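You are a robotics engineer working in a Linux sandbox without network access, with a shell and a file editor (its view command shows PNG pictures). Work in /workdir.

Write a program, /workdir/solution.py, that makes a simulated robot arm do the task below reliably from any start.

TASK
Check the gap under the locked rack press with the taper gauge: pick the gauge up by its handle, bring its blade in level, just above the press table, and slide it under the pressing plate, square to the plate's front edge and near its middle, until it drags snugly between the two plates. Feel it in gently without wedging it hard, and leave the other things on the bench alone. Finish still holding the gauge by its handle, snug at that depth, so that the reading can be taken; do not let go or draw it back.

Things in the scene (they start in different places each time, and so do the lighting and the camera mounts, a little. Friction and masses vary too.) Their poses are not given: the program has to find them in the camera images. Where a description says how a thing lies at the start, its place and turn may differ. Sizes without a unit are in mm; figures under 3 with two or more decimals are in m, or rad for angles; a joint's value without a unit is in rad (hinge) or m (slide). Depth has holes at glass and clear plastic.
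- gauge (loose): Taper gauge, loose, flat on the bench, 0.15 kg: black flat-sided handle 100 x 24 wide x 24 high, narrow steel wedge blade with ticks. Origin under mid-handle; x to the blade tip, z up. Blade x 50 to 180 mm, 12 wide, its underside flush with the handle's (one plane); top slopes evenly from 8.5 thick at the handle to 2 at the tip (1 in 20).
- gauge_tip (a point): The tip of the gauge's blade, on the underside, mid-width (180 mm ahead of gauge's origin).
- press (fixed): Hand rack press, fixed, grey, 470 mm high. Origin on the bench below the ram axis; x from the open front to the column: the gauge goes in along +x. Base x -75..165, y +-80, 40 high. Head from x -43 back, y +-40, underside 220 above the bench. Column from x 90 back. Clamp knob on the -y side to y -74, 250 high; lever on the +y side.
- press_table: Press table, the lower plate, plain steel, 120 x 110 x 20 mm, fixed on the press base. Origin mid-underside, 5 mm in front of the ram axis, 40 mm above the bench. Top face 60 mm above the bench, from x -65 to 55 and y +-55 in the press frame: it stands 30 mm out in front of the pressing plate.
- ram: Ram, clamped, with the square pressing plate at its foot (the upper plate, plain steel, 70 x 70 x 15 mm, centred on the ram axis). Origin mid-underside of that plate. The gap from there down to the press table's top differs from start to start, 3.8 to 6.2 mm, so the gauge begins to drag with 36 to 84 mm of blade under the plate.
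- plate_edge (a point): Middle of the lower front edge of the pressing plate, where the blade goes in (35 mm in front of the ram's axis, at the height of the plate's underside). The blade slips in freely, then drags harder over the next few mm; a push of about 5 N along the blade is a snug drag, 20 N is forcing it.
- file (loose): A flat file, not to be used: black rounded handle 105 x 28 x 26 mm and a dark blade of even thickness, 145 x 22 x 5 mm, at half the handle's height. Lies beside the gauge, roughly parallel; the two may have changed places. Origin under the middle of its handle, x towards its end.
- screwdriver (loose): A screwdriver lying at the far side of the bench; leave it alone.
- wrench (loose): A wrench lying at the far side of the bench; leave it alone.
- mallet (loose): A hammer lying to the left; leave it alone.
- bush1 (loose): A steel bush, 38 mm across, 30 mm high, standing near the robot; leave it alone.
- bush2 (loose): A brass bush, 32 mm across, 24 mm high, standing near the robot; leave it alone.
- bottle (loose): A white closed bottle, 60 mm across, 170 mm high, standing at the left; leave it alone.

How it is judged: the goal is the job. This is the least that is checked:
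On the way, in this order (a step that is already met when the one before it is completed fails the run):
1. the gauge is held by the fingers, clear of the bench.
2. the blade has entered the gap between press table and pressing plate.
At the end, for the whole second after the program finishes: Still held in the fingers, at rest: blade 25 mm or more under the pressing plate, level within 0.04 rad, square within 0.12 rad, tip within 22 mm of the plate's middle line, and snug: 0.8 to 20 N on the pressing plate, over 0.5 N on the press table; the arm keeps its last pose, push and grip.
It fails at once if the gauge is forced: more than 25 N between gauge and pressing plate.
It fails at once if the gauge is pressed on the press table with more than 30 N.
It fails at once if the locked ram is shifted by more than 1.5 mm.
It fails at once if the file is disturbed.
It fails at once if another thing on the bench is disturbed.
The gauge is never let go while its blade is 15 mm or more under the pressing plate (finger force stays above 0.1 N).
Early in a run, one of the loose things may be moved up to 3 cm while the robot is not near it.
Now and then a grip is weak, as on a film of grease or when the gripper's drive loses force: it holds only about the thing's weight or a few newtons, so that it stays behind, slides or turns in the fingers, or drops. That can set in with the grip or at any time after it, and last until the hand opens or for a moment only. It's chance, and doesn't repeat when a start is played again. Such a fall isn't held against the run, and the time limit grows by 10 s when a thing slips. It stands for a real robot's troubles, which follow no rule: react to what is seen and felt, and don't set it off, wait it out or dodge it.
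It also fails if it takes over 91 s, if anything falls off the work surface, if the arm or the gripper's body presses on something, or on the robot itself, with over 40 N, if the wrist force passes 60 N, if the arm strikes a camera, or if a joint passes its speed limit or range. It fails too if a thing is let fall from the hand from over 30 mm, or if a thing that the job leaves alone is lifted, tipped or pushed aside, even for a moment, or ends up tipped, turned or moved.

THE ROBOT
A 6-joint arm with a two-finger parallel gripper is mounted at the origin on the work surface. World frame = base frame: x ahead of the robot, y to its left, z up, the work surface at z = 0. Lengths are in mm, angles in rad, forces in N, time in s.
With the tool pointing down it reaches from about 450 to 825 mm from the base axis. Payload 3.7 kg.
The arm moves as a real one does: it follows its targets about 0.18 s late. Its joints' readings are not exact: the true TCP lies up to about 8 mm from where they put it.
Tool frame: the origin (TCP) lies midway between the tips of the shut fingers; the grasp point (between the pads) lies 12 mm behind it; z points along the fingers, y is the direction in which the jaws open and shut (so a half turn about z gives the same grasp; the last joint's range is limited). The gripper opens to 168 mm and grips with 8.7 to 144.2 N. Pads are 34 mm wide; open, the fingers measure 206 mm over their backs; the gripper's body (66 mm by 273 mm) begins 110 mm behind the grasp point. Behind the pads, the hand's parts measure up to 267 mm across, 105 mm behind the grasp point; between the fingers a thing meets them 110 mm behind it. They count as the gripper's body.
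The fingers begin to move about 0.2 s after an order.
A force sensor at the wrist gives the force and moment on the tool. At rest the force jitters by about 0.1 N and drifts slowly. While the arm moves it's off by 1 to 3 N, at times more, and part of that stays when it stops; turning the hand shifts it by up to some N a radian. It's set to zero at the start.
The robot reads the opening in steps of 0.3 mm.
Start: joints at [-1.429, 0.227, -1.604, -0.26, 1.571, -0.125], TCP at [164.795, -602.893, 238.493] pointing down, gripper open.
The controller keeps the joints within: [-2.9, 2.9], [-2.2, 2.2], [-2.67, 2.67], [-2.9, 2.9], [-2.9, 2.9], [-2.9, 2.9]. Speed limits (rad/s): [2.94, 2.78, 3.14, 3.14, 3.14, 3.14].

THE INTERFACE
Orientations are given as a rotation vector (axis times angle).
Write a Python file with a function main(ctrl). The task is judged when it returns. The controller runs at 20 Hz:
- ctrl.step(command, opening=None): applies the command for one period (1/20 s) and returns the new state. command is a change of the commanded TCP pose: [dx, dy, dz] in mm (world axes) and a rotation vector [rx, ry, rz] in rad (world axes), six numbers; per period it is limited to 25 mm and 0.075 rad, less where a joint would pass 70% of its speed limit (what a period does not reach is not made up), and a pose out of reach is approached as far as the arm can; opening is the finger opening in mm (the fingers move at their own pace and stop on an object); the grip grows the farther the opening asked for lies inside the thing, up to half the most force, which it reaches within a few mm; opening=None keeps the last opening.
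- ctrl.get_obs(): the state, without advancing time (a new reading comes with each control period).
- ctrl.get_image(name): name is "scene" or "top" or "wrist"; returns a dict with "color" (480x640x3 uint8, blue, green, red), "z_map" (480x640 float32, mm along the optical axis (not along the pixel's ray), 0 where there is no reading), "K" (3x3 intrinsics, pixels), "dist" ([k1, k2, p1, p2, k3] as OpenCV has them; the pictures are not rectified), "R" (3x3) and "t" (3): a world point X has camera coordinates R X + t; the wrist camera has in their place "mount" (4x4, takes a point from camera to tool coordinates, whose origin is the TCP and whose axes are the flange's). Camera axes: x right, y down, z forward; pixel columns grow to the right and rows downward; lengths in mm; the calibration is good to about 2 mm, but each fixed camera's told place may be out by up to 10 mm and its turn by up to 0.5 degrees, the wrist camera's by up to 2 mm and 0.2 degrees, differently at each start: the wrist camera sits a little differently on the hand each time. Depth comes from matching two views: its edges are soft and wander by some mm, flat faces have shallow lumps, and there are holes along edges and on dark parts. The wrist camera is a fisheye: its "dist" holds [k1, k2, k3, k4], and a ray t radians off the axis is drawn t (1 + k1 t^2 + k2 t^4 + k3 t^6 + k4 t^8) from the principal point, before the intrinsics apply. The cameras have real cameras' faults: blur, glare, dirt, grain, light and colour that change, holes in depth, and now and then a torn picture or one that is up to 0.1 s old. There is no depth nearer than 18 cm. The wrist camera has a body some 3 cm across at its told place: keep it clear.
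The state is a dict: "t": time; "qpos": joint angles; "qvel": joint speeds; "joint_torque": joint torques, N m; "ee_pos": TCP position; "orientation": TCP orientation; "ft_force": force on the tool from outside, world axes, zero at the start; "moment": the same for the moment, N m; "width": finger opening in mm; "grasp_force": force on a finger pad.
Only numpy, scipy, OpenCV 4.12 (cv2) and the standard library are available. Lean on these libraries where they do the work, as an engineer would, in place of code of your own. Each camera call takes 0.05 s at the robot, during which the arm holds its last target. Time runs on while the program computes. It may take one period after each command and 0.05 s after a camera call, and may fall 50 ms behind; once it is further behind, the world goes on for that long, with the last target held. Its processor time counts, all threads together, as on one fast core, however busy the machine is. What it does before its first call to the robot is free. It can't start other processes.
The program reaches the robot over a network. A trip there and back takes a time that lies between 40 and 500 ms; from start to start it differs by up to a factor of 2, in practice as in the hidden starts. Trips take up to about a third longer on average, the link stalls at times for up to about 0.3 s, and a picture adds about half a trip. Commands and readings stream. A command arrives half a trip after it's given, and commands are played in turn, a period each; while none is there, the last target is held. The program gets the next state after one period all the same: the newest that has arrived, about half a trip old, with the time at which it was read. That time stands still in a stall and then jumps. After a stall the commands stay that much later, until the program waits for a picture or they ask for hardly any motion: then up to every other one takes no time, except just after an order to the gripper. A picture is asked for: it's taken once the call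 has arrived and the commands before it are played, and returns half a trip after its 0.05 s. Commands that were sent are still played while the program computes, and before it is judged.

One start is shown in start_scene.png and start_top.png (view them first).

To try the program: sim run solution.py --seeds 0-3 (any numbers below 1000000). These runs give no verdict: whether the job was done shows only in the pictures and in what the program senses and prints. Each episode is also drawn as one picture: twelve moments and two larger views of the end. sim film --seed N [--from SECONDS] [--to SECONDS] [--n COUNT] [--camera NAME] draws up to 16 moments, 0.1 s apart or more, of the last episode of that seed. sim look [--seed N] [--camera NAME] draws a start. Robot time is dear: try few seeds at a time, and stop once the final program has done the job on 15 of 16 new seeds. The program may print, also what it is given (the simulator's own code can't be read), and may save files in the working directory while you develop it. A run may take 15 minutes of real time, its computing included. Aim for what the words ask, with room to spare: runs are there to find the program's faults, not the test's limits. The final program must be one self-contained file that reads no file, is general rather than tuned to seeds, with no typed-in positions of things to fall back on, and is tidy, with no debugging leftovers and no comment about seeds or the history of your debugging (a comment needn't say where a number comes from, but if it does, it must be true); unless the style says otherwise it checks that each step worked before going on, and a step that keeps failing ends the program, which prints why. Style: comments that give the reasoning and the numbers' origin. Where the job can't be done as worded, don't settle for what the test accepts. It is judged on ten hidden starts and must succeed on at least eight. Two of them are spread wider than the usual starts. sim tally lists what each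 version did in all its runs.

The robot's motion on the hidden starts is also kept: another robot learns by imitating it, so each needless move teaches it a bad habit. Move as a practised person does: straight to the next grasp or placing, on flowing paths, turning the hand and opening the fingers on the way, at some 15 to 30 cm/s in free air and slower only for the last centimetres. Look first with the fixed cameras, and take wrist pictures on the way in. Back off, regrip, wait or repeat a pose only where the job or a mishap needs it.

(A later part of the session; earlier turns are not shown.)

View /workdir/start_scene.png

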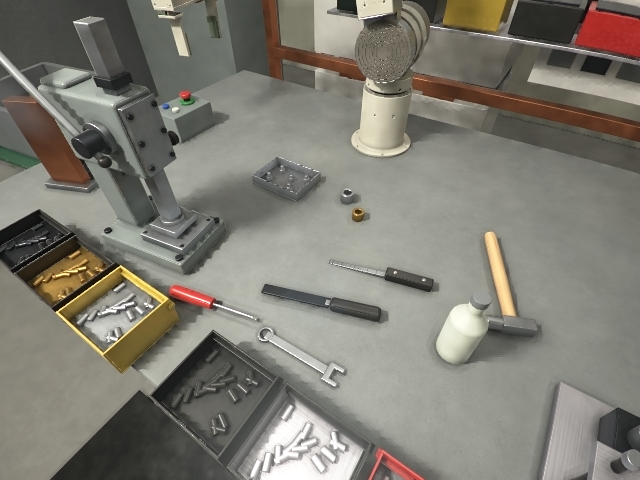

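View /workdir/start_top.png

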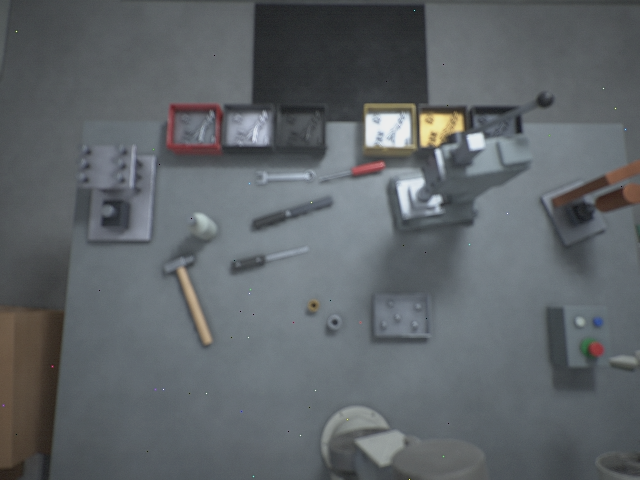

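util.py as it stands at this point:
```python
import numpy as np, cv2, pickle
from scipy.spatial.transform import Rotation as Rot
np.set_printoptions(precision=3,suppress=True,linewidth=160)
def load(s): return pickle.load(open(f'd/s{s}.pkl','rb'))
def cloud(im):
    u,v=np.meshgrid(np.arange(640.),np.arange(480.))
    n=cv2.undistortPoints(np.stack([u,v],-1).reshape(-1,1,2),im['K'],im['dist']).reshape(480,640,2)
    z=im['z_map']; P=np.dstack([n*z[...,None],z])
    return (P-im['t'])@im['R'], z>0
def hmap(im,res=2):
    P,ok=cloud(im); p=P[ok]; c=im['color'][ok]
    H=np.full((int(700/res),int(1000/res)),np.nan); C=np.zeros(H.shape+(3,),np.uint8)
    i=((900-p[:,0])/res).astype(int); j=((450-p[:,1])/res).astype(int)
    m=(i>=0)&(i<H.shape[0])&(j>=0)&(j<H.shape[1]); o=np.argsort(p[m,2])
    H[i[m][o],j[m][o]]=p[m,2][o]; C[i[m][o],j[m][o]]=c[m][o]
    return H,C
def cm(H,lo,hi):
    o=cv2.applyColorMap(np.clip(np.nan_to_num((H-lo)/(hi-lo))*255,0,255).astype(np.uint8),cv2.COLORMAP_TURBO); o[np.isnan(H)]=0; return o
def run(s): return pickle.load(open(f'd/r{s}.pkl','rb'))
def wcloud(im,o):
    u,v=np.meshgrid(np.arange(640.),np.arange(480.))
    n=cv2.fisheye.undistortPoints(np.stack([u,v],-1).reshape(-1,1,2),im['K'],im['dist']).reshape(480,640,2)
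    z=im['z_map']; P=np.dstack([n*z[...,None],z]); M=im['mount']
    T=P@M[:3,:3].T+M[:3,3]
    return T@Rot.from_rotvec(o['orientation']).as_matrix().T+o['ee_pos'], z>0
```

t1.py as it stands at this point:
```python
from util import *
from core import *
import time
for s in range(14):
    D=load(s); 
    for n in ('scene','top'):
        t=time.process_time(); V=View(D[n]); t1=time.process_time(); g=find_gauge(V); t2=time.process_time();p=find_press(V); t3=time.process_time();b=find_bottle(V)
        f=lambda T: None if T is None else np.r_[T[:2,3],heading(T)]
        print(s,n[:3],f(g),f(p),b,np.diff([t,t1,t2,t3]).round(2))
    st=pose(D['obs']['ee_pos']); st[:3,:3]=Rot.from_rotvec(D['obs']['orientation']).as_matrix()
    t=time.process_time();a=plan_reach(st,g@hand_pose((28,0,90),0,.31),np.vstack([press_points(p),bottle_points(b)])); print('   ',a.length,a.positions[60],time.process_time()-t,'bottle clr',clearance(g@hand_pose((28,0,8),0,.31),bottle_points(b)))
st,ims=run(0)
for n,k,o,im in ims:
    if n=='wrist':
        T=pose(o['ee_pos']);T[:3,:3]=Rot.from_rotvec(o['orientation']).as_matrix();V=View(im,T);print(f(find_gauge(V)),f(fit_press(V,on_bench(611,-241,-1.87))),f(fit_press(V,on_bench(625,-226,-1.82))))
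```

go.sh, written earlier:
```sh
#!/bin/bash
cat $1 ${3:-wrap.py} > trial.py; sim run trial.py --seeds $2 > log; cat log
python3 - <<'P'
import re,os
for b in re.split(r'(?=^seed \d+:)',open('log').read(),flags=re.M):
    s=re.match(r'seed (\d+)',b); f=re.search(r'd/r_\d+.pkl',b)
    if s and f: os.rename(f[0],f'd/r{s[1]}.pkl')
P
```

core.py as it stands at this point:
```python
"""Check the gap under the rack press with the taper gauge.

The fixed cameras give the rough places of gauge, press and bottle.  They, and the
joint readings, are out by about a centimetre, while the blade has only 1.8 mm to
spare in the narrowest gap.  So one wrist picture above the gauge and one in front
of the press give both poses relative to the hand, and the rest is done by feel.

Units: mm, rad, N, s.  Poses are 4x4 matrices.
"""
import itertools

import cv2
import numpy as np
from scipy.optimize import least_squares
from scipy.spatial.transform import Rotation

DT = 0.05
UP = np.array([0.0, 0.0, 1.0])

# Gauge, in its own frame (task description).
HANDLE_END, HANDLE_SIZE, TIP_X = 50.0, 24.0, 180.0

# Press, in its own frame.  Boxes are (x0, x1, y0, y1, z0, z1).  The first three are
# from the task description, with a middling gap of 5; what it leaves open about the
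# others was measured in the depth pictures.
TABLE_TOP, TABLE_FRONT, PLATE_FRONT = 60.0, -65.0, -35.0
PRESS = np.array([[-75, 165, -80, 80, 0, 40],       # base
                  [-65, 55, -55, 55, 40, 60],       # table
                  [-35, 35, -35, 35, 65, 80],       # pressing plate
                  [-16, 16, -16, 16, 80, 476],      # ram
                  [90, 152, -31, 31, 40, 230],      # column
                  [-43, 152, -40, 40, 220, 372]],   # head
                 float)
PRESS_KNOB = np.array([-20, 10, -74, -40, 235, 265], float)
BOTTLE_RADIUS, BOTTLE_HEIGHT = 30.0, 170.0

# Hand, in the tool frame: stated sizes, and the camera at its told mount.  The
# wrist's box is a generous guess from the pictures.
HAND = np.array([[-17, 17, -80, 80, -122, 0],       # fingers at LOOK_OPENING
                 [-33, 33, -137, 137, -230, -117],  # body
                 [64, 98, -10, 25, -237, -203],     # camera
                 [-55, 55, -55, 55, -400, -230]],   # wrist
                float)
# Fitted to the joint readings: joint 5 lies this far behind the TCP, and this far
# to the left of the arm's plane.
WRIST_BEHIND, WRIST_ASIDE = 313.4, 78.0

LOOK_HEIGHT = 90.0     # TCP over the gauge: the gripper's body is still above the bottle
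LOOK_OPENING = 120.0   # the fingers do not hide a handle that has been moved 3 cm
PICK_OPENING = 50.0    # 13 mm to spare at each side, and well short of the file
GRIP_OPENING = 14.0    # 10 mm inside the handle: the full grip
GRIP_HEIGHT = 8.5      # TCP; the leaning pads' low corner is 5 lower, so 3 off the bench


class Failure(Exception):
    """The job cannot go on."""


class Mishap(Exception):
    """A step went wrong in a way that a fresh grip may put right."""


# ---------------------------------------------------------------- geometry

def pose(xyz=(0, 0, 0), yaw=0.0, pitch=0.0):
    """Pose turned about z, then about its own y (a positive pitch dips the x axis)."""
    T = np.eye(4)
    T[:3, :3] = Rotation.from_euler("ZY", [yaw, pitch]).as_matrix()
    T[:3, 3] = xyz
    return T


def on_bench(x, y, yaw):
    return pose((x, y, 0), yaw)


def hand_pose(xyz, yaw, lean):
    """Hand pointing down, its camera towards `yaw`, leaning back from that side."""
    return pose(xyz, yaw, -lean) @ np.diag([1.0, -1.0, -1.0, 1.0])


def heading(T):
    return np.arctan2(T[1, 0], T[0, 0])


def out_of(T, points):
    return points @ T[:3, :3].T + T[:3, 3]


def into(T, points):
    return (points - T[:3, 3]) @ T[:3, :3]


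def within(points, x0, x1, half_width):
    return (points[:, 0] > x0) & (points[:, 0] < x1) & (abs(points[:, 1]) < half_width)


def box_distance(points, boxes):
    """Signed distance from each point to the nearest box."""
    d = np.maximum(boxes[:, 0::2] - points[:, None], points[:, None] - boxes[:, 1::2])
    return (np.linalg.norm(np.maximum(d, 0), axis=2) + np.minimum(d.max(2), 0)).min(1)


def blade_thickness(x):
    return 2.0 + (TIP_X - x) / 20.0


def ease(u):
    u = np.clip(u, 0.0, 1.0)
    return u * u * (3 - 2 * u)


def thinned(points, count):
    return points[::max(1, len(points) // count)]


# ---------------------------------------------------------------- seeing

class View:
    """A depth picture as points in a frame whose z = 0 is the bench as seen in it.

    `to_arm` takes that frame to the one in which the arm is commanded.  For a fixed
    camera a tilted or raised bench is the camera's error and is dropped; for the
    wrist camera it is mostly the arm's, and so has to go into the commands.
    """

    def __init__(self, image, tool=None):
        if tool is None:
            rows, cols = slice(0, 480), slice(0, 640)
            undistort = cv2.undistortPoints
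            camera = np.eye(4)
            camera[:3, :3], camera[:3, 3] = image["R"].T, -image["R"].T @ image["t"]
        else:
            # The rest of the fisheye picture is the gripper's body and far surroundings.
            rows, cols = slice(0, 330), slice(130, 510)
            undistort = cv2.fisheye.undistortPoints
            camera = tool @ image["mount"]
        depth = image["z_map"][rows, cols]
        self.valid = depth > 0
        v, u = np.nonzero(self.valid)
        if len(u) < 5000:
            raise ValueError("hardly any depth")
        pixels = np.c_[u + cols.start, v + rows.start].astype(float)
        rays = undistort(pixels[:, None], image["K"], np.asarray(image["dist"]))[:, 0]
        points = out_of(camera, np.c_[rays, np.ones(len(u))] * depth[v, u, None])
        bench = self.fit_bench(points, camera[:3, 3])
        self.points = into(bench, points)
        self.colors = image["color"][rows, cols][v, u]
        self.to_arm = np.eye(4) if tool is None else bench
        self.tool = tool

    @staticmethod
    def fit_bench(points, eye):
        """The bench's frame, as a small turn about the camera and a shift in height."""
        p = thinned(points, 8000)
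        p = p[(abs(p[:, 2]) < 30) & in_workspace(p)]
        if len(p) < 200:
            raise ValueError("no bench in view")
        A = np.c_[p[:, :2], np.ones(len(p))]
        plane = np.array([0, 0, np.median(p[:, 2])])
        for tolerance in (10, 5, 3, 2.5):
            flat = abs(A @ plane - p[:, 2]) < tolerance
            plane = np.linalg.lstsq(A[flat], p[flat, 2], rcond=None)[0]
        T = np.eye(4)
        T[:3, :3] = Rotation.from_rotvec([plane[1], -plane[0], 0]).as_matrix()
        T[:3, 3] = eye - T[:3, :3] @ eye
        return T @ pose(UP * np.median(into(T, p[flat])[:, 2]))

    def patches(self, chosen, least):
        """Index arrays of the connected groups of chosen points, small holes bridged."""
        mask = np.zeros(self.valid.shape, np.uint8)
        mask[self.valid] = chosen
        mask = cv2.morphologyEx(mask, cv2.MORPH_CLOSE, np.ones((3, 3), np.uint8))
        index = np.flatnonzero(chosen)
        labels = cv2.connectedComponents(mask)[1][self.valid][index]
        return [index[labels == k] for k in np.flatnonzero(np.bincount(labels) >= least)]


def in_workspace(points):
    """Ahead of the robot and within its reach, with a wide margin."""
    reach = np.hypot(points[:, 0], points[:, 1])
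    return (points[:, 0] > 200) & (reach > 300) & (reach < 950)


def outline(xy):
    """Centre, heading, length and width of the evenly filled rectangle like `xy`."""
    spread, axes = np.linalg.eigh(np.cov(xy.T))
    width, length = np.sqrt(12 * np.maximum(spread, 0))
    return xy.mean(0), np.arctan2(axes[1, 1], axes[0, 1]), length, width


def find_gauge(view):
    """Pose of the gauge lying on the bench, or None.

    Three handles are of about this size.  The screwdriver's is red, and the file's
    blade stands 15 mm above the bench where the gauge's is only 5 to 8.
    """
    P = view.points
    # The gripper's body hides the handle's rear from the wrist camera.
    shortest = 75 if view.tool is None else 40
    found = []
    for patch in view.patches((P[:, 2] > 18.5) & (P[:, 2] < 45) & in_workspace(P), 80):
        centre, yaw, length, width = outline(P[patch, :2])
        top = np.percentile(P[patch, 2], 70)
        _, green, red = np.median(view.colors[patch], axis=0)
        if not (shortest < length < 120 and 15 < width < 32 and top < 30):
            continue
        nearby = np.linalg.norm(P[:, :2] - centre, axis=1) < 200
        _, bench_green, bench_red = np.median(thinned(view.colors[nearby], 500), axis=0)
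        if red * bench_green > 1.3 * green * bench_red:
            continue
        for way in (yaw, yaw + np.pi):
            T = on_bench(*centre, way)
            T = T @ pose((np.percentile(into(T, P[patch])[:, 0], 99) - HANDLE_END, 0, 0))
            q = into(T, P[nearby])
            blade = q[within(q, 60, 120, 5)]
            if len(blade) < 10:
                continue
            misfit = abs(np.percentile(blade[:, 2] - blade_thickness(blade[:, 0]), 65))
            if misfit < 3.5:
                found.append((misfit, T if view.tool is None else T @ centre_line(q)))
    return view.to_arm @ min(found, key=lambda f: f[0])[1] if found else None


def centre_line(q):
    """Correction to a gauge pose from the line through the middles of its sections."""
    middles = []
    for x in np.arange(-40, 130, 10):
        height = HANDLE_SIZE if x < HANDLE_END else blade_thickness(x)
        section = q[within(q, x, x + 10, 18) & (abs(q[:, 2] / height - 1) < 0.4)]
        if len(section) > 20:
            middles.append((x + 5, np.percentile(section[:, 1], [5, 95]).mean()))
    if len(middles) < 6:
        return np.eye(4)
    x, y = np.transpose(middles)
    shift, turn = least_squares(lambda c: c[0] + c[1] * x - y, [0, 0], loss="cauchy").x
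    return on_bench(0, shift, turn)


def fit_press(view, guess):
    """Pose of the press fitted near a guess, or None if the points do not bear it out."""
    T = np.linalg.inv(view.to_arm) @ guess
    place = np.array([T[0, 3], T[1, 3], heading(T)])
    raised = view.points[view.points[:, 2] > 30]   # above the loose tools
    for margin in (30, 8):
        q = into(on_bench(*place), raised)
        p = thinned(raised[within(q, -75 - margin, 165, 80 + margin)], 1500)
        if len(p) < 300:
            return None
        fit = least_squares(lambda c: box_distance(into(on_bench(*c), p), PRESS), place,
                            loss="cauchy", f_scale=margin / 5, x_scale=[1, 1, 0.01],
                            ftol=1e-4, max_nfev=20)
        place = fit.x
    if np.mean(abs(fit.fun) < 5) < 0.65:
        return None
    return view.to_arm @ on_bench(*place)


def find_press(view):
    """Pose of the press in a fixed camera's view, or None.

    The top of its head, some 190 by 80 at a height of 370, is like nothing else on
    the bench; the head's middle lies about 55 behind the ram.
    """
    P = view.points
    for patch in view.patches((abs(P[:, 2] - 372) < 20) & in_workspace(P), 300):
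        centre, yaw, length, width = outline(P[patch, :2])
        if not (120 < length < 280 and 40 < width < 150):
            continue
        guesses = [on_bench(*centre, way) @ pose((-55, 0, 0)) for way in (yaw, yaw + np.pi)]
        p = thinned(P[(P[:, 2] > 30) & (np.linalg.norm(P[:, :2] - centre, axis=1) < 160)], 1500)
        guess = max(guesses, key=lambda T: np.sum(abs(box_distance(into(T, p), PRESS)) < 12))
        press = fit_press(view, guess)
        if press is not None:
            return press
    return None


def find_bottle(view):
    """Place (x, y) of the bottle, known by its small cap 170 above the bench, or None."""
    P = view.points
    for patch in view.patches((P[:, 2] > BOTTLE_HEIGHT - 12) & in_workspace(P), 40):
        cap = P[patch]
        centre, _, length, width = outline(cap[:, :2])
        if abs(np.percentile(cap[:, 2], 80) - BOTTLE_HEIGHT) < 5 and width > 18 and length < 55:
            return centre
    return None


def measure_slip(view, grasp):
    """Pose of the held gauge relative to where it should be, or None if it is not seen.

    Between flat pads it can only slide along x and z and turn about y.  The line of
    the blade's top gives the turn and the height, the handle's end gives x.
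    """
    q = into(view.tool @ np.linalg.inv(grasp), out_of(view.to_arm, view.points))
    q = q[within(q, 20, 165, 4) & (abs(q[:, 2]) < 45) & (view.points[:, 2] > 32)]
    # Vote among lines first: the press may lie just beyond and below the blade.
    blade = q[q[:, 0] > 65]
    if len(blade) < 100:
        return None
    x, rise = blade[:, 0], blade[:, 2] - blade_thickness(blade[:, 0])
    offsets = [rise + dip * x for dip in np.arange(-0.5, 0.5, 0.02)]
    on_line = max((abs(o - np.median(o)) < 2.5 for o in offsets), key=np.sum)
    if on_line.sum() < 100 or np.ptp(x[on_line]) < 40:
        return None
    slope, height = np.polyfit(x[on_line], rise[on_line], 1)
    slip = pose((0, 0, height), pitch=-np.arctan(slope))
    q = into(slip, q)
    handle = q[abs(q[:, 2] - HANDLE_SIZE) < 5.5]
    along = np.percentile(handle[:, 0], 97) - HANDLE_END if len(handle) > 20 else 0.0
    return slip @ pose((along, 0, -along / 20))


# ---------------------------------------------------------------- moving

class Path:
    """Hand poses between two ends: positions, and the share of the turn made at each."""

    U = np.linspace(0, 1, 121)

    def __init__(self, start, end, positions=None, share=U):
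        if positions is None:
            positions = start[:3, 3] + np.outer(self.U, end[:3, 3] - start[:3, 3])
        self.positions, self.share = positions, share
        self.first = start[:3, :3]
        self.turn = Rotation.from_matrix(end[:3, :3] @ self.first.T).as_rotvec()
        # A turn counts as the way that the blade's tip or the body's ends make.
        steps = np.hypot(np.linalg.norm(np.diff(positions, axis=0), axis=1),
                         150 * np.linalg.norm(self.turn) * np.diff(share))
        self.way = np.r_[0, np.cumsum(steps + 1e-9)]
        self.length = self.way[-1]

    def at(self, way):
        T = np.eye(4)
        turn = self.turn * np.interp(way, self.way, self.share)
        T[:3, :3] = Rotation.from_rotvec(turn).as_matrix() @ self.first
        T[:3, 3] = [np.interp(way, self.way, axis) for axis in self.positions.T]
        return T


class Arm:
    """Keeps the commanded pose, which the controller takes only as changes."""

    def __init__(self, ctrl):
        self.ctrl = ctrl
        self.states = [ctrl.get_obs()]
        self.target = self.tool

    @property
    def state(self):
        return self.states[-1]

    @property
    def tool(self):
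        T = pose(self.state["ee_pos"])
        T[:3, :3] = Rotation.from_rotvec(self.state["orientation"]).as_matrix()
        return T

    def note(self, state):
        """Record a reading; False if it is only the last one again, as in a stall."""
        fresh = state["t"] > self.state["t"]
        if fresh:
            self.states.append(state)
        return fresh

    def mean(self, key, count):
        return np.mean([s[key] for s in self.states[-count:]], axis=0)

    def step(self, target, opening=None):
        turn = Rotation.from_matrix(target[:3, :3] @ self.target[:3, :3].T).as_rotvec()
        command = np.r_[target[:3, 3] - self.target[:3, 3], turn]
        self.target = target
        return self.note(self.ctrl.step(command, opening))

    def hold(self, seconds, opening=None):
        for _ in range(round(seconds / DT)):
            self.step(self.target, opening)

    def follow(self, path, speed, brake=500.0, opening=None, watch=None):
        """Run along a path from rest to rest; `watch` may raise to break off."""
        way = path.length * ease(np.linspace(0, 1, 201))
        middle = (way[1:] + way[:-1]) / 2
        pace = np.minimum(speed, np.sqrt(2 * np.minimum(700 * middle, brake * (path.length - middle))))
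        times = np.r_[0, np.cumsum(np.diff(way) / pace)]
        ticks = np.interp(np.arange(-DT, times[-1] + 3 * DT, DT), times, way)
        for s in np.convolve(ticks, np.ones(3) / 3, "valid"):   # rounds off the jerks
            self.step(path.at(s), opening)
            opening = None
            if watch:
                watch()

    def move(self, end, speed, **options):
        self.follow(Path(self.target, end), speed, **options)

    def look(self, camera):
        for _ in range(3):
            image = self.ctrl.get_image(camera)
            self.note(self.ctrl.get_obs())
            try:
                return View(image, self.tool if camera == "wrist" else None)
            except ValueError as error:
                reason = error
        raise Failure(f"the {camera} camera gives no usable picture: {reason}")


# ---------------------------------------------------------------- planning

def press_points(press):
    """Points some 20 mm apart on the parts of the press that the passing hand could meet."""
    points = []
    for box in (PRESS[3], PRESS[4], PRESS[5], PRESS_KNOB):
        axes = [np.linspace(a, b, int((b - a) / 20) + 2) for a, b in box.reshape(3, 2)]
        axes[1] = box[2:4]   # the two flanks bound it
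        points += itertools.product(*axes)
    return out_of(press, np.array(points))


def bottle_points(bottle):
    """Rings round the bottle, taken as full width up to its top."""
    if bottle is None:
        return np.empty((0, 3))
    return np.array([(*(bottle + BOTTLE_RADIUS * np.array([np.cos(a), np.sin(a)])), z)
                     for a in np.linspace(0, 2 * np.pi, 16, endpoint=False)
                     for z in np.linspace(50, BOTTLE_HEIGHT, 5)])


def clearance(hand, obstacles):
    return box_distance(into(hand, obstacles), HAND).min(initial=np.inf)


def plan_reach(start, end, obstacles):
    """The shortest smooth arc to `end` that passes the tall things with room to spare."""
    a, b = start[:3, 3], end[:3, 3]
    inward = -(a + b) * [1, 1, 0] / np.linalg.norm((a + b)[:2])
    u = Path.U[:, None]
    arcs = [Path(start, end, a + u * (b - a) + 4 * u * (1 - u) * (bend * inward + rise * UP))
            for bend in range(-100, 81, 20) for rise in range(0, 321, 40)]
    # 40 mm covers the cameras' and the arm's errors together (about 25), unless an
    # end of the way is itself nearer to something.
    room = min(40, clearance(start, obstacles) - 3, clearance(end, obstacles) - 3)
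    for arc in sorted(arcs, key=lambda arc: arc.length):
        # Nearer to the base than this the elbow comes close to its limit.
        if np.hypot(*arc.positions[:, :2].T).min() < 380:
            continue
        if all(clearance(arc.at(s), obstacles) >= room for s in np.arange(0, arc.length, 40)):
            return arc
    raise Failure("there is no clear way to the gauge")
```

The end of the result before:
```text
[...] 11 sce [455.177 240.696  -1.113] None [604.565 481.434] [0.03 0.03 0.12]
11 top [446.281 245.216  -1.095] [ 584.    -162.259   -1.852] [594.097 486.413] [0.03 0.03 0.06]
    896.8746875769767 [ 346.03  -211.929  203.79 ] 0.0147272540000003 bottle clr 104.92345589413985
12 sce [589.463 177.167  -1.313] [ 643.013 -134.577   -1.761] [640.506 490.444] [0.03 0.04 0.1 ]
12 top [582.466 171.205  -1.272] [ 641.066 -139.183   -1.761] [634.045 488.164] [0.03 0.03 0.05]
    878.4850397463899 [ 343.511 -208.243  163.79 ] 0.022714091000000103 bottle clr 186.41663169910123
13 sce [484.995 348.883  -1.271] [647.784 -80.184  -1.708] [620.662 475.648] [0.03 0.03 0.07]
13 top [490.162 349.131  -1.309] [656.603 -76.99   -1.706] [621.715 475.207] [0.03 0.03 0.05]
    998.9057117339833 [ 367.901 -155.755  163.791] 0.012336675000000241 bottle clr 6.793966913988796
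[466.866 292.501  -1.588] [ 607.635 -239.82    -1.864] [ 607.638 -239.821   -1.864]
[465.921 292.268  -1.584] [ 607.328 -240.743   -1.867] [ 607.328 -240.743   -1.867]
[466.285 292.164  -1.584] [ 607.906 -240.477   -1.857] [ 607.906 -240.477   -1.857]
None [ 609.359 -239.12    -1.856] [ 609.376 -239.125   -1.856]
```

```bash
cd /workdir; cat > t2.py <<'E'
from util import *
from core import *
import core
for s in range(14):
    D=load(s); 
    for n in ('scene','top'):
        V=View(D[n]);P=V.points
        for patch in V.patches((abs(P[:, 2] - 372) < 20) & in_workspace(P), 300):
            print(s,n,'head',len(patch),np.hstack(outline(P[patch,:2])))
        for patch in V.patches((P[:, 2] > 158) & in_workspace(P), 20):
            if P[patch,1].mean()>300: print(s,n,'   cap',len(patch),np.hstack(outline(P[patch,:2])),np.percentile(P[patch,2],80).round(1))
E
python3 t2.py
```

```text
0 scene head 1747 [ 614.22  -262.65     1.443  200.048   63.851]
0 scene    cap 298 [596.976 443.971   2.939  27.366  23.362] 170.1
0 top head 3066 [ 588.77  -298.248    1.296  198.907   74.062]
0 top    cap 90 [603.975 448.476   0.904  24.073  23.982] 170.5
1 scene head 3926 [ 680.795 -198.925    1.975  199.133   82.61 ]
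1 scene    cap 368 [651.087 452.573   3.031  24.871  23.548] 170.4
1 top head 2649 [ 648.848 -212.589    1.875  204.878   77.125]
1 top    cap 60 [638.069 459.264   1.454  24.297  16.518] 170.8
2 scene head 2043 [ 603.321 -173.907    1.44   209.233   64.857]
2 scene    cap 313 [629.967 454.922   2.821  26.005  23.013] 170.0
2 top head 2835 [ 580.551 -208.464    1.364  199.189   75.519]
2 top    cap 73 [632.392 453.922   1.836  22.693  20.458] 170.9
3 scene head 2303 [ 558.868 -263.663    1.783  203.54    81.951]
3 scene    cap 420 [651.096 527.056   2.721  27.392  23.39 ] 169.8
3 top head 2834 [ 532.745 -288.24     1.625  208.417   78.469]
3 top    cap 69 [648.073 523.302   1.44   22.295  19.74 ] 170.7
4 scene head 1813 [ 580.652 -225.162    1.448  206.092   64.189]
4 scene    cap 298 [596.978 499.455  -3.077  25.257  23.332] 170.0
4 top head 2972 [ 542.726 -259.98     1.343  198.856   76.157]
4 top    cap 69 [593.347 500.146   1.403  24.755  19.681] 169.3
5 scene head 2999 [ 683.174 -129.285    1.533  214.881   67.513]
5 scene head 326 [ 734.342 -191.383    1.471   34.994   12.622]
5 scene    cap 327 [648.655 442.977   2.622  25.025  22.699] 170.4
5 top head 2834 [ 646.598 -156.476    1.46   195.202   75.126]
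5 top    cap 67 [642.37  440.697  -2.392  23.188  18.831] 170.0
6 scene head 2329 [ 582.391 -292.815    1.669  210.579   81.603]
6 scene    cap 328 [605.949 501.216   2.935  25.513  23.17 ] 170.2
6 top head 2890 [ 544.37  -310.758    1.517  208.52    77.9  ]
6 top    cap 82 [594.141 503.643   1.125  26.416  19.71 ] 172.7
7 scene head 2352 [ 643.973 -211.426    1.523  209.407   66.112]
7 scene    cap 371 [529.126 558.501   2.472  26.724  22.626] 170.0
7 top head 3029 [ 611.892 -248.484    1.448  198.52    74.9  ]
7 top    cap 83 [514.814 554.355   1.201  27.119  19.556] 169.6
8 scene head 432 [ 280.994 -559.142    2.77    96.538   49.901]
8 scene head 2742 [ 580.079 -118.718    1.878  192.51    82.536]
8 scene    cap 323 [597.022 501.424   2.27   24.403  22.768] 170.6
8 top head 2805 [ 551.359 -148.333    1.754  199.863   79.391]
8 top    cap 68 [588.865 496.099   1.413  24.695  16.954] 171.5
9 scene head 3209 [ 685.398 -219.598    1.898  205.498   82.097]
9 scene    cap 369 [615.588 479.734   2.808  27.205  23.715] 170.1
9 top head 2587 [ 671.823 -236.654    1.767  204.177   74.131]
9 top    cap 73 [627.45  483.18    1.109  25.969  18.484] 170.2
10 scene head 1941 [ 644.389 -254.261    1.507  206.637   64.982]
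10 scene    cap 365 [644.511 483.701   2.969  26.309  23.025] 170.5
10 top head 2828 [ 616.671 -304.234    1.383  201.096   74.397]
10 top head 368 [ 261.375 -553.155   -3.005   81.258   22.631]
10 top    cap 79 [642.894 470.892   1.308  27.161  18.7  ] 172.2
11 scene head 1899 [ 594.99  -187.29     1.43   207.555   63.276]
11 scene    cap 317 [604.565 481.434   3.031  23.642  23.347] 169.7
11 top head 2869 [ 557.637 -220.2      1.339  195.477   75.515]
11 top    cap 64 [594.097 486.413   0.818  24.406  18.362] 169.8
12 scene head 2274 [ 653.022 -162.97     1.482  211.419   65.331]
12 scene    cap 375 [640.506 490.444   2.682  26.861  22.692] 170.1
12 top head 2853 [ 620.233 -197.68     1.417  195.633   75.599]
12 top    cap 75 [634.045 488.164  -2.829  22.377  21.4  ] 170.3
13 scene head 413 [ 270.95  -560.443    2.621   86.21    47.126]
13 scene head 2902 [ 658.88  -112.889    1.512  213.629   67.688]
13 scene    cap 312 [620.662 475.648   2.97   26.475  23.067] 170.8
13 top head 2837 [ 638.881 -139.205    1.465  192.946   75.009]
13 top    cap 71 [621.715 475.207   1.536  23.279  20.398] 170.3
```

```bash
cd /workdir; python3 - <<'E'
s=open('core.py').read()
s=s.replace("""        guesses = [on_bench(*centre, way) @ pose((-55, 0, 0)) for way in (yaw, yaw + np.pi)]
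        p = thinned(P[(P[:, 2] > 30) & (np.linalg.norm(P[:, :2] - centre, axis=1) < 160)], 1500)
""","""        # Either end may be the front, and a view from the side skews the outline.
        guesses = [on_bench(*centre, yaw + flip + skew) @ pose((-45, aside, 0))
                   for flip in (0, np.pi) for skew in (-0.15, 0, 0.15) for aside in (-20, 0, 20)]
        p = thinned(P[(P[:, 2] > 30) & (np.linalg.norm(P[:, :2] - centre, axis=1) < 160)], 500)
""").replace("lies about 55 behind","lies about 45 behind").replace("the head's middle","the middle of what is seen of it").replace("width > 18 and","width > 10 and")
open('core.py','w').write(s)
E
OMP_NUM_THREADS=1 python3 t1.py | grep -E "None|clr"
cat core.py - > ex.py <<'E'

def main(ctrl):
    arm=Arm(ctrl); V=arm.look('scene'); g=find_gauge(V); p=find_press(V); b=find_bottle(V)
    grasp=hand_pose((28,0,GRIP_HEIGHT),0,.31)
    arm.follow(plan_reach(arm.target,g@hand_pose((28,0,LOOK_HEIGHT),0,.31),np.vstack([press_points(p),bottle_points(b)])),290,opening=LOOK_OPENING)
    arm.hold(.3); V=arm.look('wrist'); g2=find_gauge(V); print('gauge',(np.linalg.inv(g)@g2)[:3,3]); g=g2
    arm.move(g@grasp,120,brake=150,opening=PICK_OPENING); arm.hold(.5); print('close',len(arm.states),arm.state['t']); arm.hold(1.2,GRIP_OPENING)
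    grasp=np.linalg.inv(g)@arm.tool; print(grasp[:3,3]); g0=np.linalg.inv(grasp)
    f=lambda T:(T[:3,3].round(2),Rotation.from_matrix(T[:3,:3]).as_rotvec().round(4))
    a=arm.target; e=p@pose((-75-TIP_X,0,80))@grasp; u=Path.U; sh=ease((u-.15)/.85)
    pos=a[:3,3]+np.c_[sh,sh,1-(1-np.minimum(u/.6,1))**2]*(e[:3,3]-a[:3,3])
    arm.follow(Path(a,e,pos,sh),220); arm.hold(.3); V=arm.look('wrist'); p2=fit_press(V,p); print('press',f(np.linalg.inv(p)@p2)); p=p2
    print('slip',f(measure_slip(V,grasp)))
    at=lambda x,z:p@pose((x-TIP_X,0,z))@grasp
    tip=lambda:(np.linalg.inv(p)@arm.tool@g0@pose((TIP_X,0,0)))
    x,z=-52,63; arm.move(at(x,z),80); arm.hold(.8); F0=arm.mean('ft_force',5);M0=arm.mean('moment',5)
    L=[]
    def st():
        arm.step(at(x,z)); F=(arm.state['ft_force']-F0)@p[:3,:3]; M=(arm.state['moment']-M0)@p[:3,:3];T=tip()
        L.append(np.r_[arm.state['t'],x,z,T[0,3],T[2,3],-T[2,0]*1000,F,M,arm.state['grasp_force']]); return F,M
    while z>55:
        z-=.1; F,M=st()
        if M[1]<-.25: break
    for _ in range(20): st()
    z+=.4
    while x<60:
        x+=.6 if x<-8 else .2; F,M=st()
        if np.mean([l[6] for l in L[-3:]])<-5: break
    for _ in range(30): st()
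    np.save('d/L.npy',L); print('slip',f(measure_slip(arm.look('wrist'),grasp)))
E
./go.sh ex.py 3; python3 -c "
from util import *
np.set_printoptions(threshold=100000,precision=2)
L=np.load('d/L.npy');print(L[:70:2]);print(L[70:-70:4]);print(L[-70::2])
st,_=run(3)
for i in range(105,215,3):
    o=st[i][2];print(i,st[i][1],round(o['t'],2),o['ee_pos'].round(1),o['ft_force'],o['moment']*1000,o['width'],o['grasp_force'])"
```

```text
0 sce [467.767 306.943  -1.586] None [596.976 443.971] [0.06 0.04 0.07]
    956.4482761082314 [ 356.103 -177.552  163.791] 0.01247610500000007 bottle clr 47.458483122658336
    958.6451003222298 [ 360.349 -179.911  163.79 ] 0.04034060399999995 bottle clr 125.14532100967925
    998.1879486119594 [ 337.476 -201.661  363.79 ] 0.1203708440000002 bottle clr 143.44421243643265
    1017.3684945119968 [ 361.332 -161.241  283.79 ] 0.0389579550000001 bottle clr 69.85137080101413
4 top [561.    227.439  -1.602] None [593.347 500.146] [0.03 0.02 0.05]
seed 3: ran (26.78 s, 0.26 s of it while the program computed)
  peaks (forces smoothed over 0.04 s; joint_speed as a share of its limit): {'wrist_N': 9.99, 'joint_speed': 0.29}
  printed:
    gauge [18.91321836  7.85863135 -6.09554864]
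    close 127 7.6917
    [28.4571665  -0.10842477  9.42950565]
    press (array([ 2.75, -4.77, -6.16]), array([-0.0126,  0.0078, -0.0117]))
    slip (array([1.88, 0.  , 1.3 ]), array([ 0.    , -0.0004,  0.    ]))
    slip (array([112.11,   0.  ,  -3.24]), array([ 0.    , -0.0099,  0.    ]))
    END t=24.0
    d/r_47185.pkl
seed 3 drawn, picture: /workdir/pics/film_16_3.png
1 run
[[ 13.66 -52.    62.9  -51.72  64.58  -1.91  -0.24   0.12   0.09   0.     0.01   0.    72.09]
 [ 13.76 -52.    62.7  -51.73  64.58  -1.91  -0.16  -0.02   0.2    0.     0.01   0.    72.09]
 [ 13.9  -52.    62.5  -51.73  64.51  -1.9   -0.16  -0.04   0.15  -0.01   0.02  -0.    72.09]
 [ 13.99 -52.    62.3  -51.69  64.43  -1.89  -0.05  -0.02   0.33  -0.     0.01   0.    72.09]
 [ 14.08 -52.    62.1  -51.6   64.31  -1.87  -0.32  -0.15   0.1   -0.01   0.01  -0.01  72.09]
 [ 14.2  -52.    61.9  -51.53  64.22  -1.86  -0.37  -0.05  -0.07  -0.     0.01   0.    72.09]
 [ 14.27 -52.    61.7  -51.51  64.21  -1.86  -0.44  -0.27   0.16  -0.01   0.01  -0.01  72.09]
 [ 14.37 -52.    61.5  -51.5   64.12  -1.87  -0.26   0.14   0.18  -0.     0.01   0.01  72.09]
 [ 14.47 -52.    61.3  -51.5   63.86  -1.86  -0.03   0.01   0.08  -0.     0.01  -0.    72.09]
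 [ 14.58 -52.    61.1  -51.5   63.63  -1.85  -0.19  -0.17   0.16  -0.     0.01   0.    72.09]
 [ 14.7  -52.    60.9  -51.49  63.42  -1.86  -0.36  -0.43   0.12  -0.     0.02  -0.01  72.09]
 [ 14.78 -52.    60.7  -51.49  63.26  -1.86  -0.09  -0.45  -0.03  -0.01   0.01  -0.01  72.09]
 [ 14.85 -52.    60.5  -51.49  63.13  -1.86  -0.13  -0.51   0.11   0.     0.01  -0.    72.09]
 [ 14.96 -52.    60.3  -51.49  62.91  -1.85  -0.35  -0.35  -0.02  -0.01   0.01  -0.    72.09]
 [ 15.07 -52.    60.1  -51.49  62.69  -1.86   0.2   -0.49  -0.01  -0.     0.02  -0.01  72.09]
 [ 15.2  -52.    59.9  -51.49  62.44  -1.86   0.1   -0.31   0.12  -0.01   0.01  -0.01  72.09]
 [ 15.3  -52.    59.7  -51.48  62.24  -1.86   0.04  -0.42   0.25  -0.01   0.01  -0.01  72.09]
 [ 15.39 -52.    59.5  -51.48  62.05  -1.86  -0.09  -0.25   0.24  -0.     0.01  -0.    72.09]
 [ 15.5  -52.    59.3  -51.48  61.84  -1.86  -0.07  -0.13   0.11  -0.01   0.01  -0.    72.09]
 [ 15.6  -52.    59.1  -51.48  61.64  -1.86  -0.19  -0.21  -0.08  -0.     0.    -0.01  72.09]
 [ 15.67 -52.    58.9  -51.48  61.5   -1.86  -0.     0.12   0.34  -0.01   0.01  -0.    72.09]
 [ 15.72 -52.    58.7  -51.48  61.39  -1.86   0.14   0.01   0.08   0.     0.01  -0.    72.09]
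 [ 15.88 -52.    58.5  -51.48  61.09  -1.86   0.23   0.11   0.14  -0.01   0.01  -0.    72.09]
 [ 16.01 -52.    58.3  -51.48  60.82  -1.86   0.15   0.27   0.29   0.     0.     0.    72.09]
 [ 16.09 -52.    58.1  -51.51  60.62  -1.74   0.19  -0.13   0.03   0.     0.01  -0.    72.09]
 [ 16.21 -52.    57.9  -51.51  60.39  -1.73   0.33   0.05   0.27   0.     0.01  -0.    72.09]
 [ 16.29 -52.    57.7  -51.51  60.22  -1.73   0.25  -0.13   0.47  -0.01   0.01  -0.01  72.09]
 [ 16.39 -52.    57.5  -51.51  60.02  -1.73   0.37  -0.18   0.49  -0.     0.    -0.01  72.09]
 [ 16.48 -52.    57.3  -51.51  59.84  -1.73   0.23   0.02   0.39  -0.     0.01  -0.01  72.09]
 [ 16.6  -52.    57.1  -51.51  59.61  -1.73   0.01  -0.34   0.12  -0.01   0.01  -0.01  72.09]
 [ 16.7  -52.    56.9  -51.5   59.41  -1.73   0.25  -0.24   0.47  -0.     0.    -0.    72.09]
 [ 16.8  -52.    56.7  -51.5   59.21  -1.73   0.19  -0.2   -0.07  -0.01   0.    -0.    72.09]
 [ 16.9  -52.    56.5  -51.5   59.01  -1.73   0.13  -0.31   0.2   -0.01   0.01  -0.01  72.09]
 [ 17.   -52.    56.3  -51.5   58.81  -1.73   0.03  -0.36   0.37  -0.     0.01  -0.    72.09]
 [ 17.07 -52.    56.1  -51.5   58.67  -1.73  -0.06  -0.36   0.53  -0.01  -0.    -0.01  72.09]]
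[[ 17.16 -52.    55.9  -51.49  58.55  -1.75  -0.34  -0.42   1.09  -0.08  -0.08  -0.07  72.09]
 [ 17.38 -52.    55.5  -51.48  58.23  -1.79  -1.11  -0.84   2.86  -0.21  -0.23  -0.18  72.09]
 [ 17.59 -52.    55.4  -51.47  57.87  -1.81  -2.3   -1.18   4.53  -0.3   -0.37  -0.25  72.1 ]
 [ 17.79 -52.    55.4  -51.47  57.52  -1.83  -3.86  -1.53   6.45  -0.37  -0.42  -0.31  72.1 ]
 [ 18.   -52.    55.4  -51.38  57.24  -2.1   -4.31  -1.16   7.9   -0.32  -0.57  -0.28  72.1 ]
 [ 18.21 -52.    55.4  -51.37  57.02  -2.15  -4.45  -1.25   8.14  -0.35  -0.54  -0.3   72.1 ]
 [ 18.41 -52.    55.4  -51.37  57.03  -2.15  -4.2   -1.43   8.19  -0.39  -0.53  -0.32  72.1 ]
 [ 18.61 -50.2   55.8  -51.37  57.03  -2.15  -4.26  -1.49   8.13  -0.38  -0.53  -0.33  72.1 ]
 [ 18.8  -47.8   55.8  -51.37  57.03  -2.15  -4.35  -1.5    8.16  -0.39  -0.53  -0.33  72.1 ]
 [ 19.01 -45.4   55.8  -51.37  57.03  -2.15  -4.29  -1.34   8.06  -0.39  -0.53  -0.33  72.1 ]
 [ 19.19 -43.    55.8  -50.77  57.11  -2.15  -4.14  -0.46   7.6   -0.07  -0.48  -0.06  72.1 ]
 [ 19.39 -40.6   55.8  -48.59  57.34  -2.19  -3.29  -0.14   6.78  -0.    -0.42  -0.    72.1 ]
 [ 19.58 -38.2   55.8  -46.    57.34  -2.21  -3.68   0.11   6.97   0.03  -0.43   0.02  72.1 ]]
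[[ 19.78 -35.8   55.8  -43.46  57.32  -2.25  -3.54   0.1    7.54  -0.    -0.43  -0.01  72.1 ]
 [ 19.88 -34.6   55.8  -42.36  57.34  -2.27  -4.47   0.35   7.71  -0.    -0.43  -0.01  72.1 ]
 [ 19.99 -33.4   55.8  -40.95  57.36  -2.31  -4.7   -0.01   7.86  -0.    -0.43  -0.    72.1 ]
 [ 20.08 -32.2   55.8  -39.85  57.38  -2.33  -4.68  -0.32   7.7   -0.01  -0.42  -0.01  72.1 ]
 [ 20.18 -31.    55.8  -38.74  57.4   -2.36  -4.24  -0.3    7.5   -0.01  -0.42  -0.01  72.1 ]
 [ 20.25 -29.8   55.8  -37.84  57.41  -2.39  -4.05  -0.48   7.69  -0.01  -0.41  -0.01  72.1 ]
 [ 20.38 -28.6   55.8  -36.33  57.44  -2.44  -4.61  -0.79   7.79  -0.01  -0.41  -0.01  72.1 ]
 [ 20.5  -27.4   55.8  -34.81  57.46  -2.48  -4.6   -0.43   7.74  -0.01  -0.4   -0.01  72.1 ]
 [ 20.57 -26.2   55.8  -34.01  57.47  -2.51  -4.47   0.08   7.93  -0.01  -0.4   -0.01  72.1 ]
 [ 20.7  -25.    55.8  -32.4   57.5   -2.57  -4.35  -0.63   8.15  -0.01  -0.4   -0.01  72.1 ]
 [ 20.81 -23.8   55.8  -31.09  57.53  -2.61  -4.56  -0.2    8.02  -0.01  -0.39  -0.02  72.1 ]
 [ 20.9  -22.6   55.8  -29.98  57.55  -2.66  -4.55  -0.11   8.19  -0.01  -0.38  -0.01  72.1 ]
 [ 20.97 -21.4   55.8  -29.17  57.56  -2.69  -4.89   0.05   8.14  -0.    -0.37  -0.    72.1 ]
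 [ 21.09 -20.2   55.8  -27.65  57.59  -2.74  -4.42  -0.42   8.15  -0.01  -0.36  -0.01  72.1 ]
 [ 21.18 -19.    55.8  -26.54  57.61  -2.79  -4.94  -0.07   8.46  -0.01  -0.36  -0.02  72.1 ]
 [ 21.3  -17.8   55.8  -25.13  57.64  -2.86  -4.65  -0.29   8.85  -0.01  -0.36  -0.01  72.1 ]
 [ 21.4  -16.6   55.8  -23.91  57.66  -2.91  -4.62  -0.19   9.04  -0.01  -0.34  -0.01  72.1 ]
 [ 21.5  -15.4   55.8  -22.7   57.69  -2.97  -4.95  -0.01   8.89  -0.    -0.34  -0.01  72.1 ]
 [ 21.57 -14.2   55.8  -21.79  57.71  -3.01  -5.    -0.32   8.86  -0.    -0.33  -0.    72.1 ]
 [ 21.7  -13.    55.8  -20.27  57.74  -3.08  -5.05  -0.03   9.24  -0.01  -0.33  -0.    72.1 ]
 [ 21.8  -12.4   55.8  -19.1   57.74  -3.01  -4.97  -0.05   9.3   -0.02  -0.32  -0.01  72.1 ]
 [ 21.84 -12.4   55.8  -18.6   57.75  -3.    -5.28  -0.23   9.55  -0.02  -0.32  -0.02  72.1 ]
 [ 22.01 -12.4   55.8  -16.62  57.78  -2.99  -5.46  -0.08   9.45  -0.01  -0.31  -0.01  72.1 ]
 [ 22.1  -12.4   55.8  -15.52  57.79  -2.98  -5.48  -0.26   9.41  -0.01  -0.3   -0.02  72.1 ]
 [ 22.2  -12.4   55.8  -14.33  57.81  -2.97  -5.57  -0.31   9.59  -0.02  -0.29  -0.01  72.1 ]
 [ 22.3  -12.4   55.8  -13.14  57.83  -2.96  -5.66  -0.25  10.    -0.01  -0.3   -0.    72.1 ]
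 [ 22.39 -12.4   55.8  -12.25  57.84  -3.    -5.68  -0.26  10.06   0.01  -0.31   0.    72.1 ]
 [ 22.44 -12.4   55.8  -11.98  57.84  -3.02  -5.7   -0.15  10.1    0.01  -0.3   -0.    72.1 ]
 [ 22.6  -12.4   55.8  -11.79  57.84  -2.97  -5.75  -0.52  10.31  -0.06  -0.28  -0.04  72.1 ]
 [ 22.7  -12.4   55.8  -11.79  57.84  -2.98  -5.85  -0.61  10.22  -0.08  -0.29  -0.06  72.1 ]
 [ 22.8  -12.4   55.8  -11.79  57.84  -2.97  -5.73  -0.39  10.29  -0.07  -0.29  -0.06  72.1 ]
 [ 22.9  -12.4   55.8  -11.79  57.84  -2.98  -5.81  -0.57  10.31  -0.08  -0.28  -0.06  72.1 ]
 [ 22.98 -12.4   55.8  -11.79  57.84  -2.98  -6.01  -0.3   10.21  -0.08  -0.29  -0.06  72.1 ]
 [ 23.1  -12.4   55.8  -11.79  57.84  -2.97  -5.88  -0.67  10.33  -0.08  -0.28  -0.06  72.1 ]
 [ 23.18 -12.4   55.8  -11.79  57.84  -2.97  -5.78  -0.71  10.16  -0.08  -0.29  -0.05  72.1 ]]
105 None 6.72 [525.3 300.   85. ] [-0.4   0.47  0.31] [760.72 369.36  -3.19] 101.92399999999999 0.0
108 None 6.88 [527.2 296.7  69.6] [-0.32 -0.15 -0.47] [757.21 340.2   -2.34] 77.36399999999999 0.0
111 None 7.03 [529.1 293.   51.3] [ 0.48 -0.98 -1.05] [761.75 336.21  -3.71] 54.646 0.0
114 None 7.19 [531.8 290.   34. ] [-0.05 -0.37 -0.98] [779.13 312.99  -0.11] 50.041 0.0
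117 None 7.32 [533.6 288.3  23.7] [-0.51 -0.25 -0.93] [772.12 308.26  -4.39] 50.041 0.0
120 None 7.47 [534.8 286.6  13.8] [ 0.09  0.03 -0.74] [774.99 306.92   1.83] 50.041 0.0
123 None 7.63 [535.7 285.3   6.6] [ 0.19 -0.11 -0.95] [770.88 307.91  -5.26] 50.041 0.0
126 14.0 7.75 [536.5 285.1   4.4] [-0.04 -0.14 -0.75] [775.33 295.8    4.04] 50.041 0.0
129 14.0 7.92 [537.1 285.1   3.7] [-0.16 -0.25 -0.56] [760.23 300.25  -0.43] 50.041 0.0
132 14.0 8.07 [537.2 285.2   3.7] [ 0.07 -0.11 -0.47] [768.65 305.53  -5.98] 50.041 0.0
135 14.0 8.22 [537.1 285.1   3.4] [-0.17 -0.21 -0.71] [766.26 303.66  -1.64] 50.041 0.0
138 14.0 8.38 [537.1 285.    3.2] [-0.16 -0.34 -0.52] [771.31 304.47  -0.7 ] 50.041 0.0
141 14.0 8.53 [537.1 285.    3.2] [ 0.04 -0.27 -0.73] [775.88 300.5    1.34] 35.611999999999995 0.0
144 14.0 8.66 [537.1 285.    3.2] [-0.64 -0.64 -0.1 ] [582.48 399.26 -57.11] 23.639 72.09401249885559
147 14.0 8.77 [537.1 285.    3.2] [-0.63 -0.76  0.01] [574.86 428.49 -53.65] 23.639 72.09352612495422
150 None 8.97 [537.1 285.    3.2] [-0.86 -0.73  0.19] [575.03 428.98 -57.75] 23.639 72.09380149841309
153 None 9.08 [537.1 285.    3.2] [-0.63 -0.65 -0.03] [578.14 429.23 -52.64] 23.639 72.09432721138
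156 None 9.29 [537.1 285.    3.2] [-0.72 -0.76  0.03] [578.69 426.58 -53.29] 23.639 72.09338307380676
159 None 9.45 [537.1 285.    3.2] [-0.6  -0.93  0.15] [576.34 423.03 -47.06] 23.639 72.09320068359375
162 None 9.59 [537.1 285.    3.2] [-0.6  -0.78 -0.18] [604.03 384.74 -39.54] 23.639 72.09381580352783
165 None 9.71 [535.9 284.5   4.3] [-0.4  -0.4  -3.57] [952.96 368.61  -2.2 ] 23.639 72.09376215934753
168 None 9.88 [535.9 284.5  21.9] [ 0.44 -0.49 -2.79] [952.45 354.92   0.84] 23.639 72.09396958351135
171 None 10.04 [537.5 280.2  50.9] [-0.1   3.29 -1.49] [1138.97  310.54   42.64] 23.639 72.09343671798706
174 None 10.18 [537.5 260.1  71.1] [-0.29  0.9  -1.38] [958.87 332.69  12.33] 23.639 72.09304332733154
177 None 10.33 [535.8 229.5  82.1] [-0.64 -1.01 -1.16] [888.71 285.09   9.64] 23.639 72.0924460887909
180 None 10.5 [533.5 193.7  88.2] [-1.28 -0.09 -0.91] [916.08 278.94   5.57] 23.639 72.09279656410217
183 None 10.62 [532.  166.7  90.9] [-0.3  -1.06 -3.34] [915.89 263.74   0.03] 23.639 72.09347605705261
186 None 10.76 [530.5 137.7  92.1] [-0.19  0.37 -3.11] [934.31 241.86  -1.89] 23.639 72.09386587142944
189 None 10.93 [528.3  99.6  92.1] [-0.06 -0.41 -1.55] [949.66 207.61   1.35] 23.639 72.09384083747864
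192 None 11.07 [526.7  70.7  92.1] [ 0.12  0.28 -2.83] [938.74 177.43  -6.45] 23.639 72.09303259849548
195 None 11.21 [525.1  41.6  92.1] [ 0.31 -0.75 -1.57] [851.77 152.23  -9.33] 23.639 72.09408402442932
198 None 12.26 [521.4   1.7  90.4] [ 0.12 -0.06 -2.15] [977.54 103.52  -0.84] 23.639 72.09305763244629
201 None 12.4 [521.4   1.7  90.3] [-0.05 -0.17 -2.17] [977.01 114.5    4.35] 23.639 72.09373354911804
204 None 12.55 [521.4   1.6  90.3] [-0.19 -0.23 -2.26] [976.35 109.35   3.57] 23.639 72.09389448165894
207 None 12.67 [521.4   1.6  90.3] [-0.23 -0.04 -2.28] [981.54 109.46   3.  ] 23.639 72.0941162109375
210 None 12.82 [521.7   1.2  90.5] [-0.33  0.48 -1.94] [1029.85  129.62  -12.33] 23.639 72.09286093711853
213 None 12.97 [522.3  -3.6  87.7] [ 0.41  0.7  -1.73] [1003.45  100.16    3.37] 23.639 72.09296107292175
Traceback (most recent call last):
  File "/workdir/t1.py", line 11, in <module>
    t=time.process_time();a=plan_reach(st,g@hand_pose((28,0,90),0,.31),np.vstack([press_points(p),bottle_points(b)])); print('   ',a.length,a.positions[60],time.process_time()-t,'bottle clr',clearance(g@hand_pose((28,0,8),0,.31),bottle_points(b)))
                                                                                  ~~~~~~~~~~~~^^^
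  File "/workdir/core.py", line 418, in press_points
    return out_of(press, np.array(points))
  File "/workdir/core.py", line 87, in out_of
    return points @ T[:3, :3].T + T[:3, 3]
                    ~^^^^^^^^
TypeError: 'NoneType' object is not subscriptable
```

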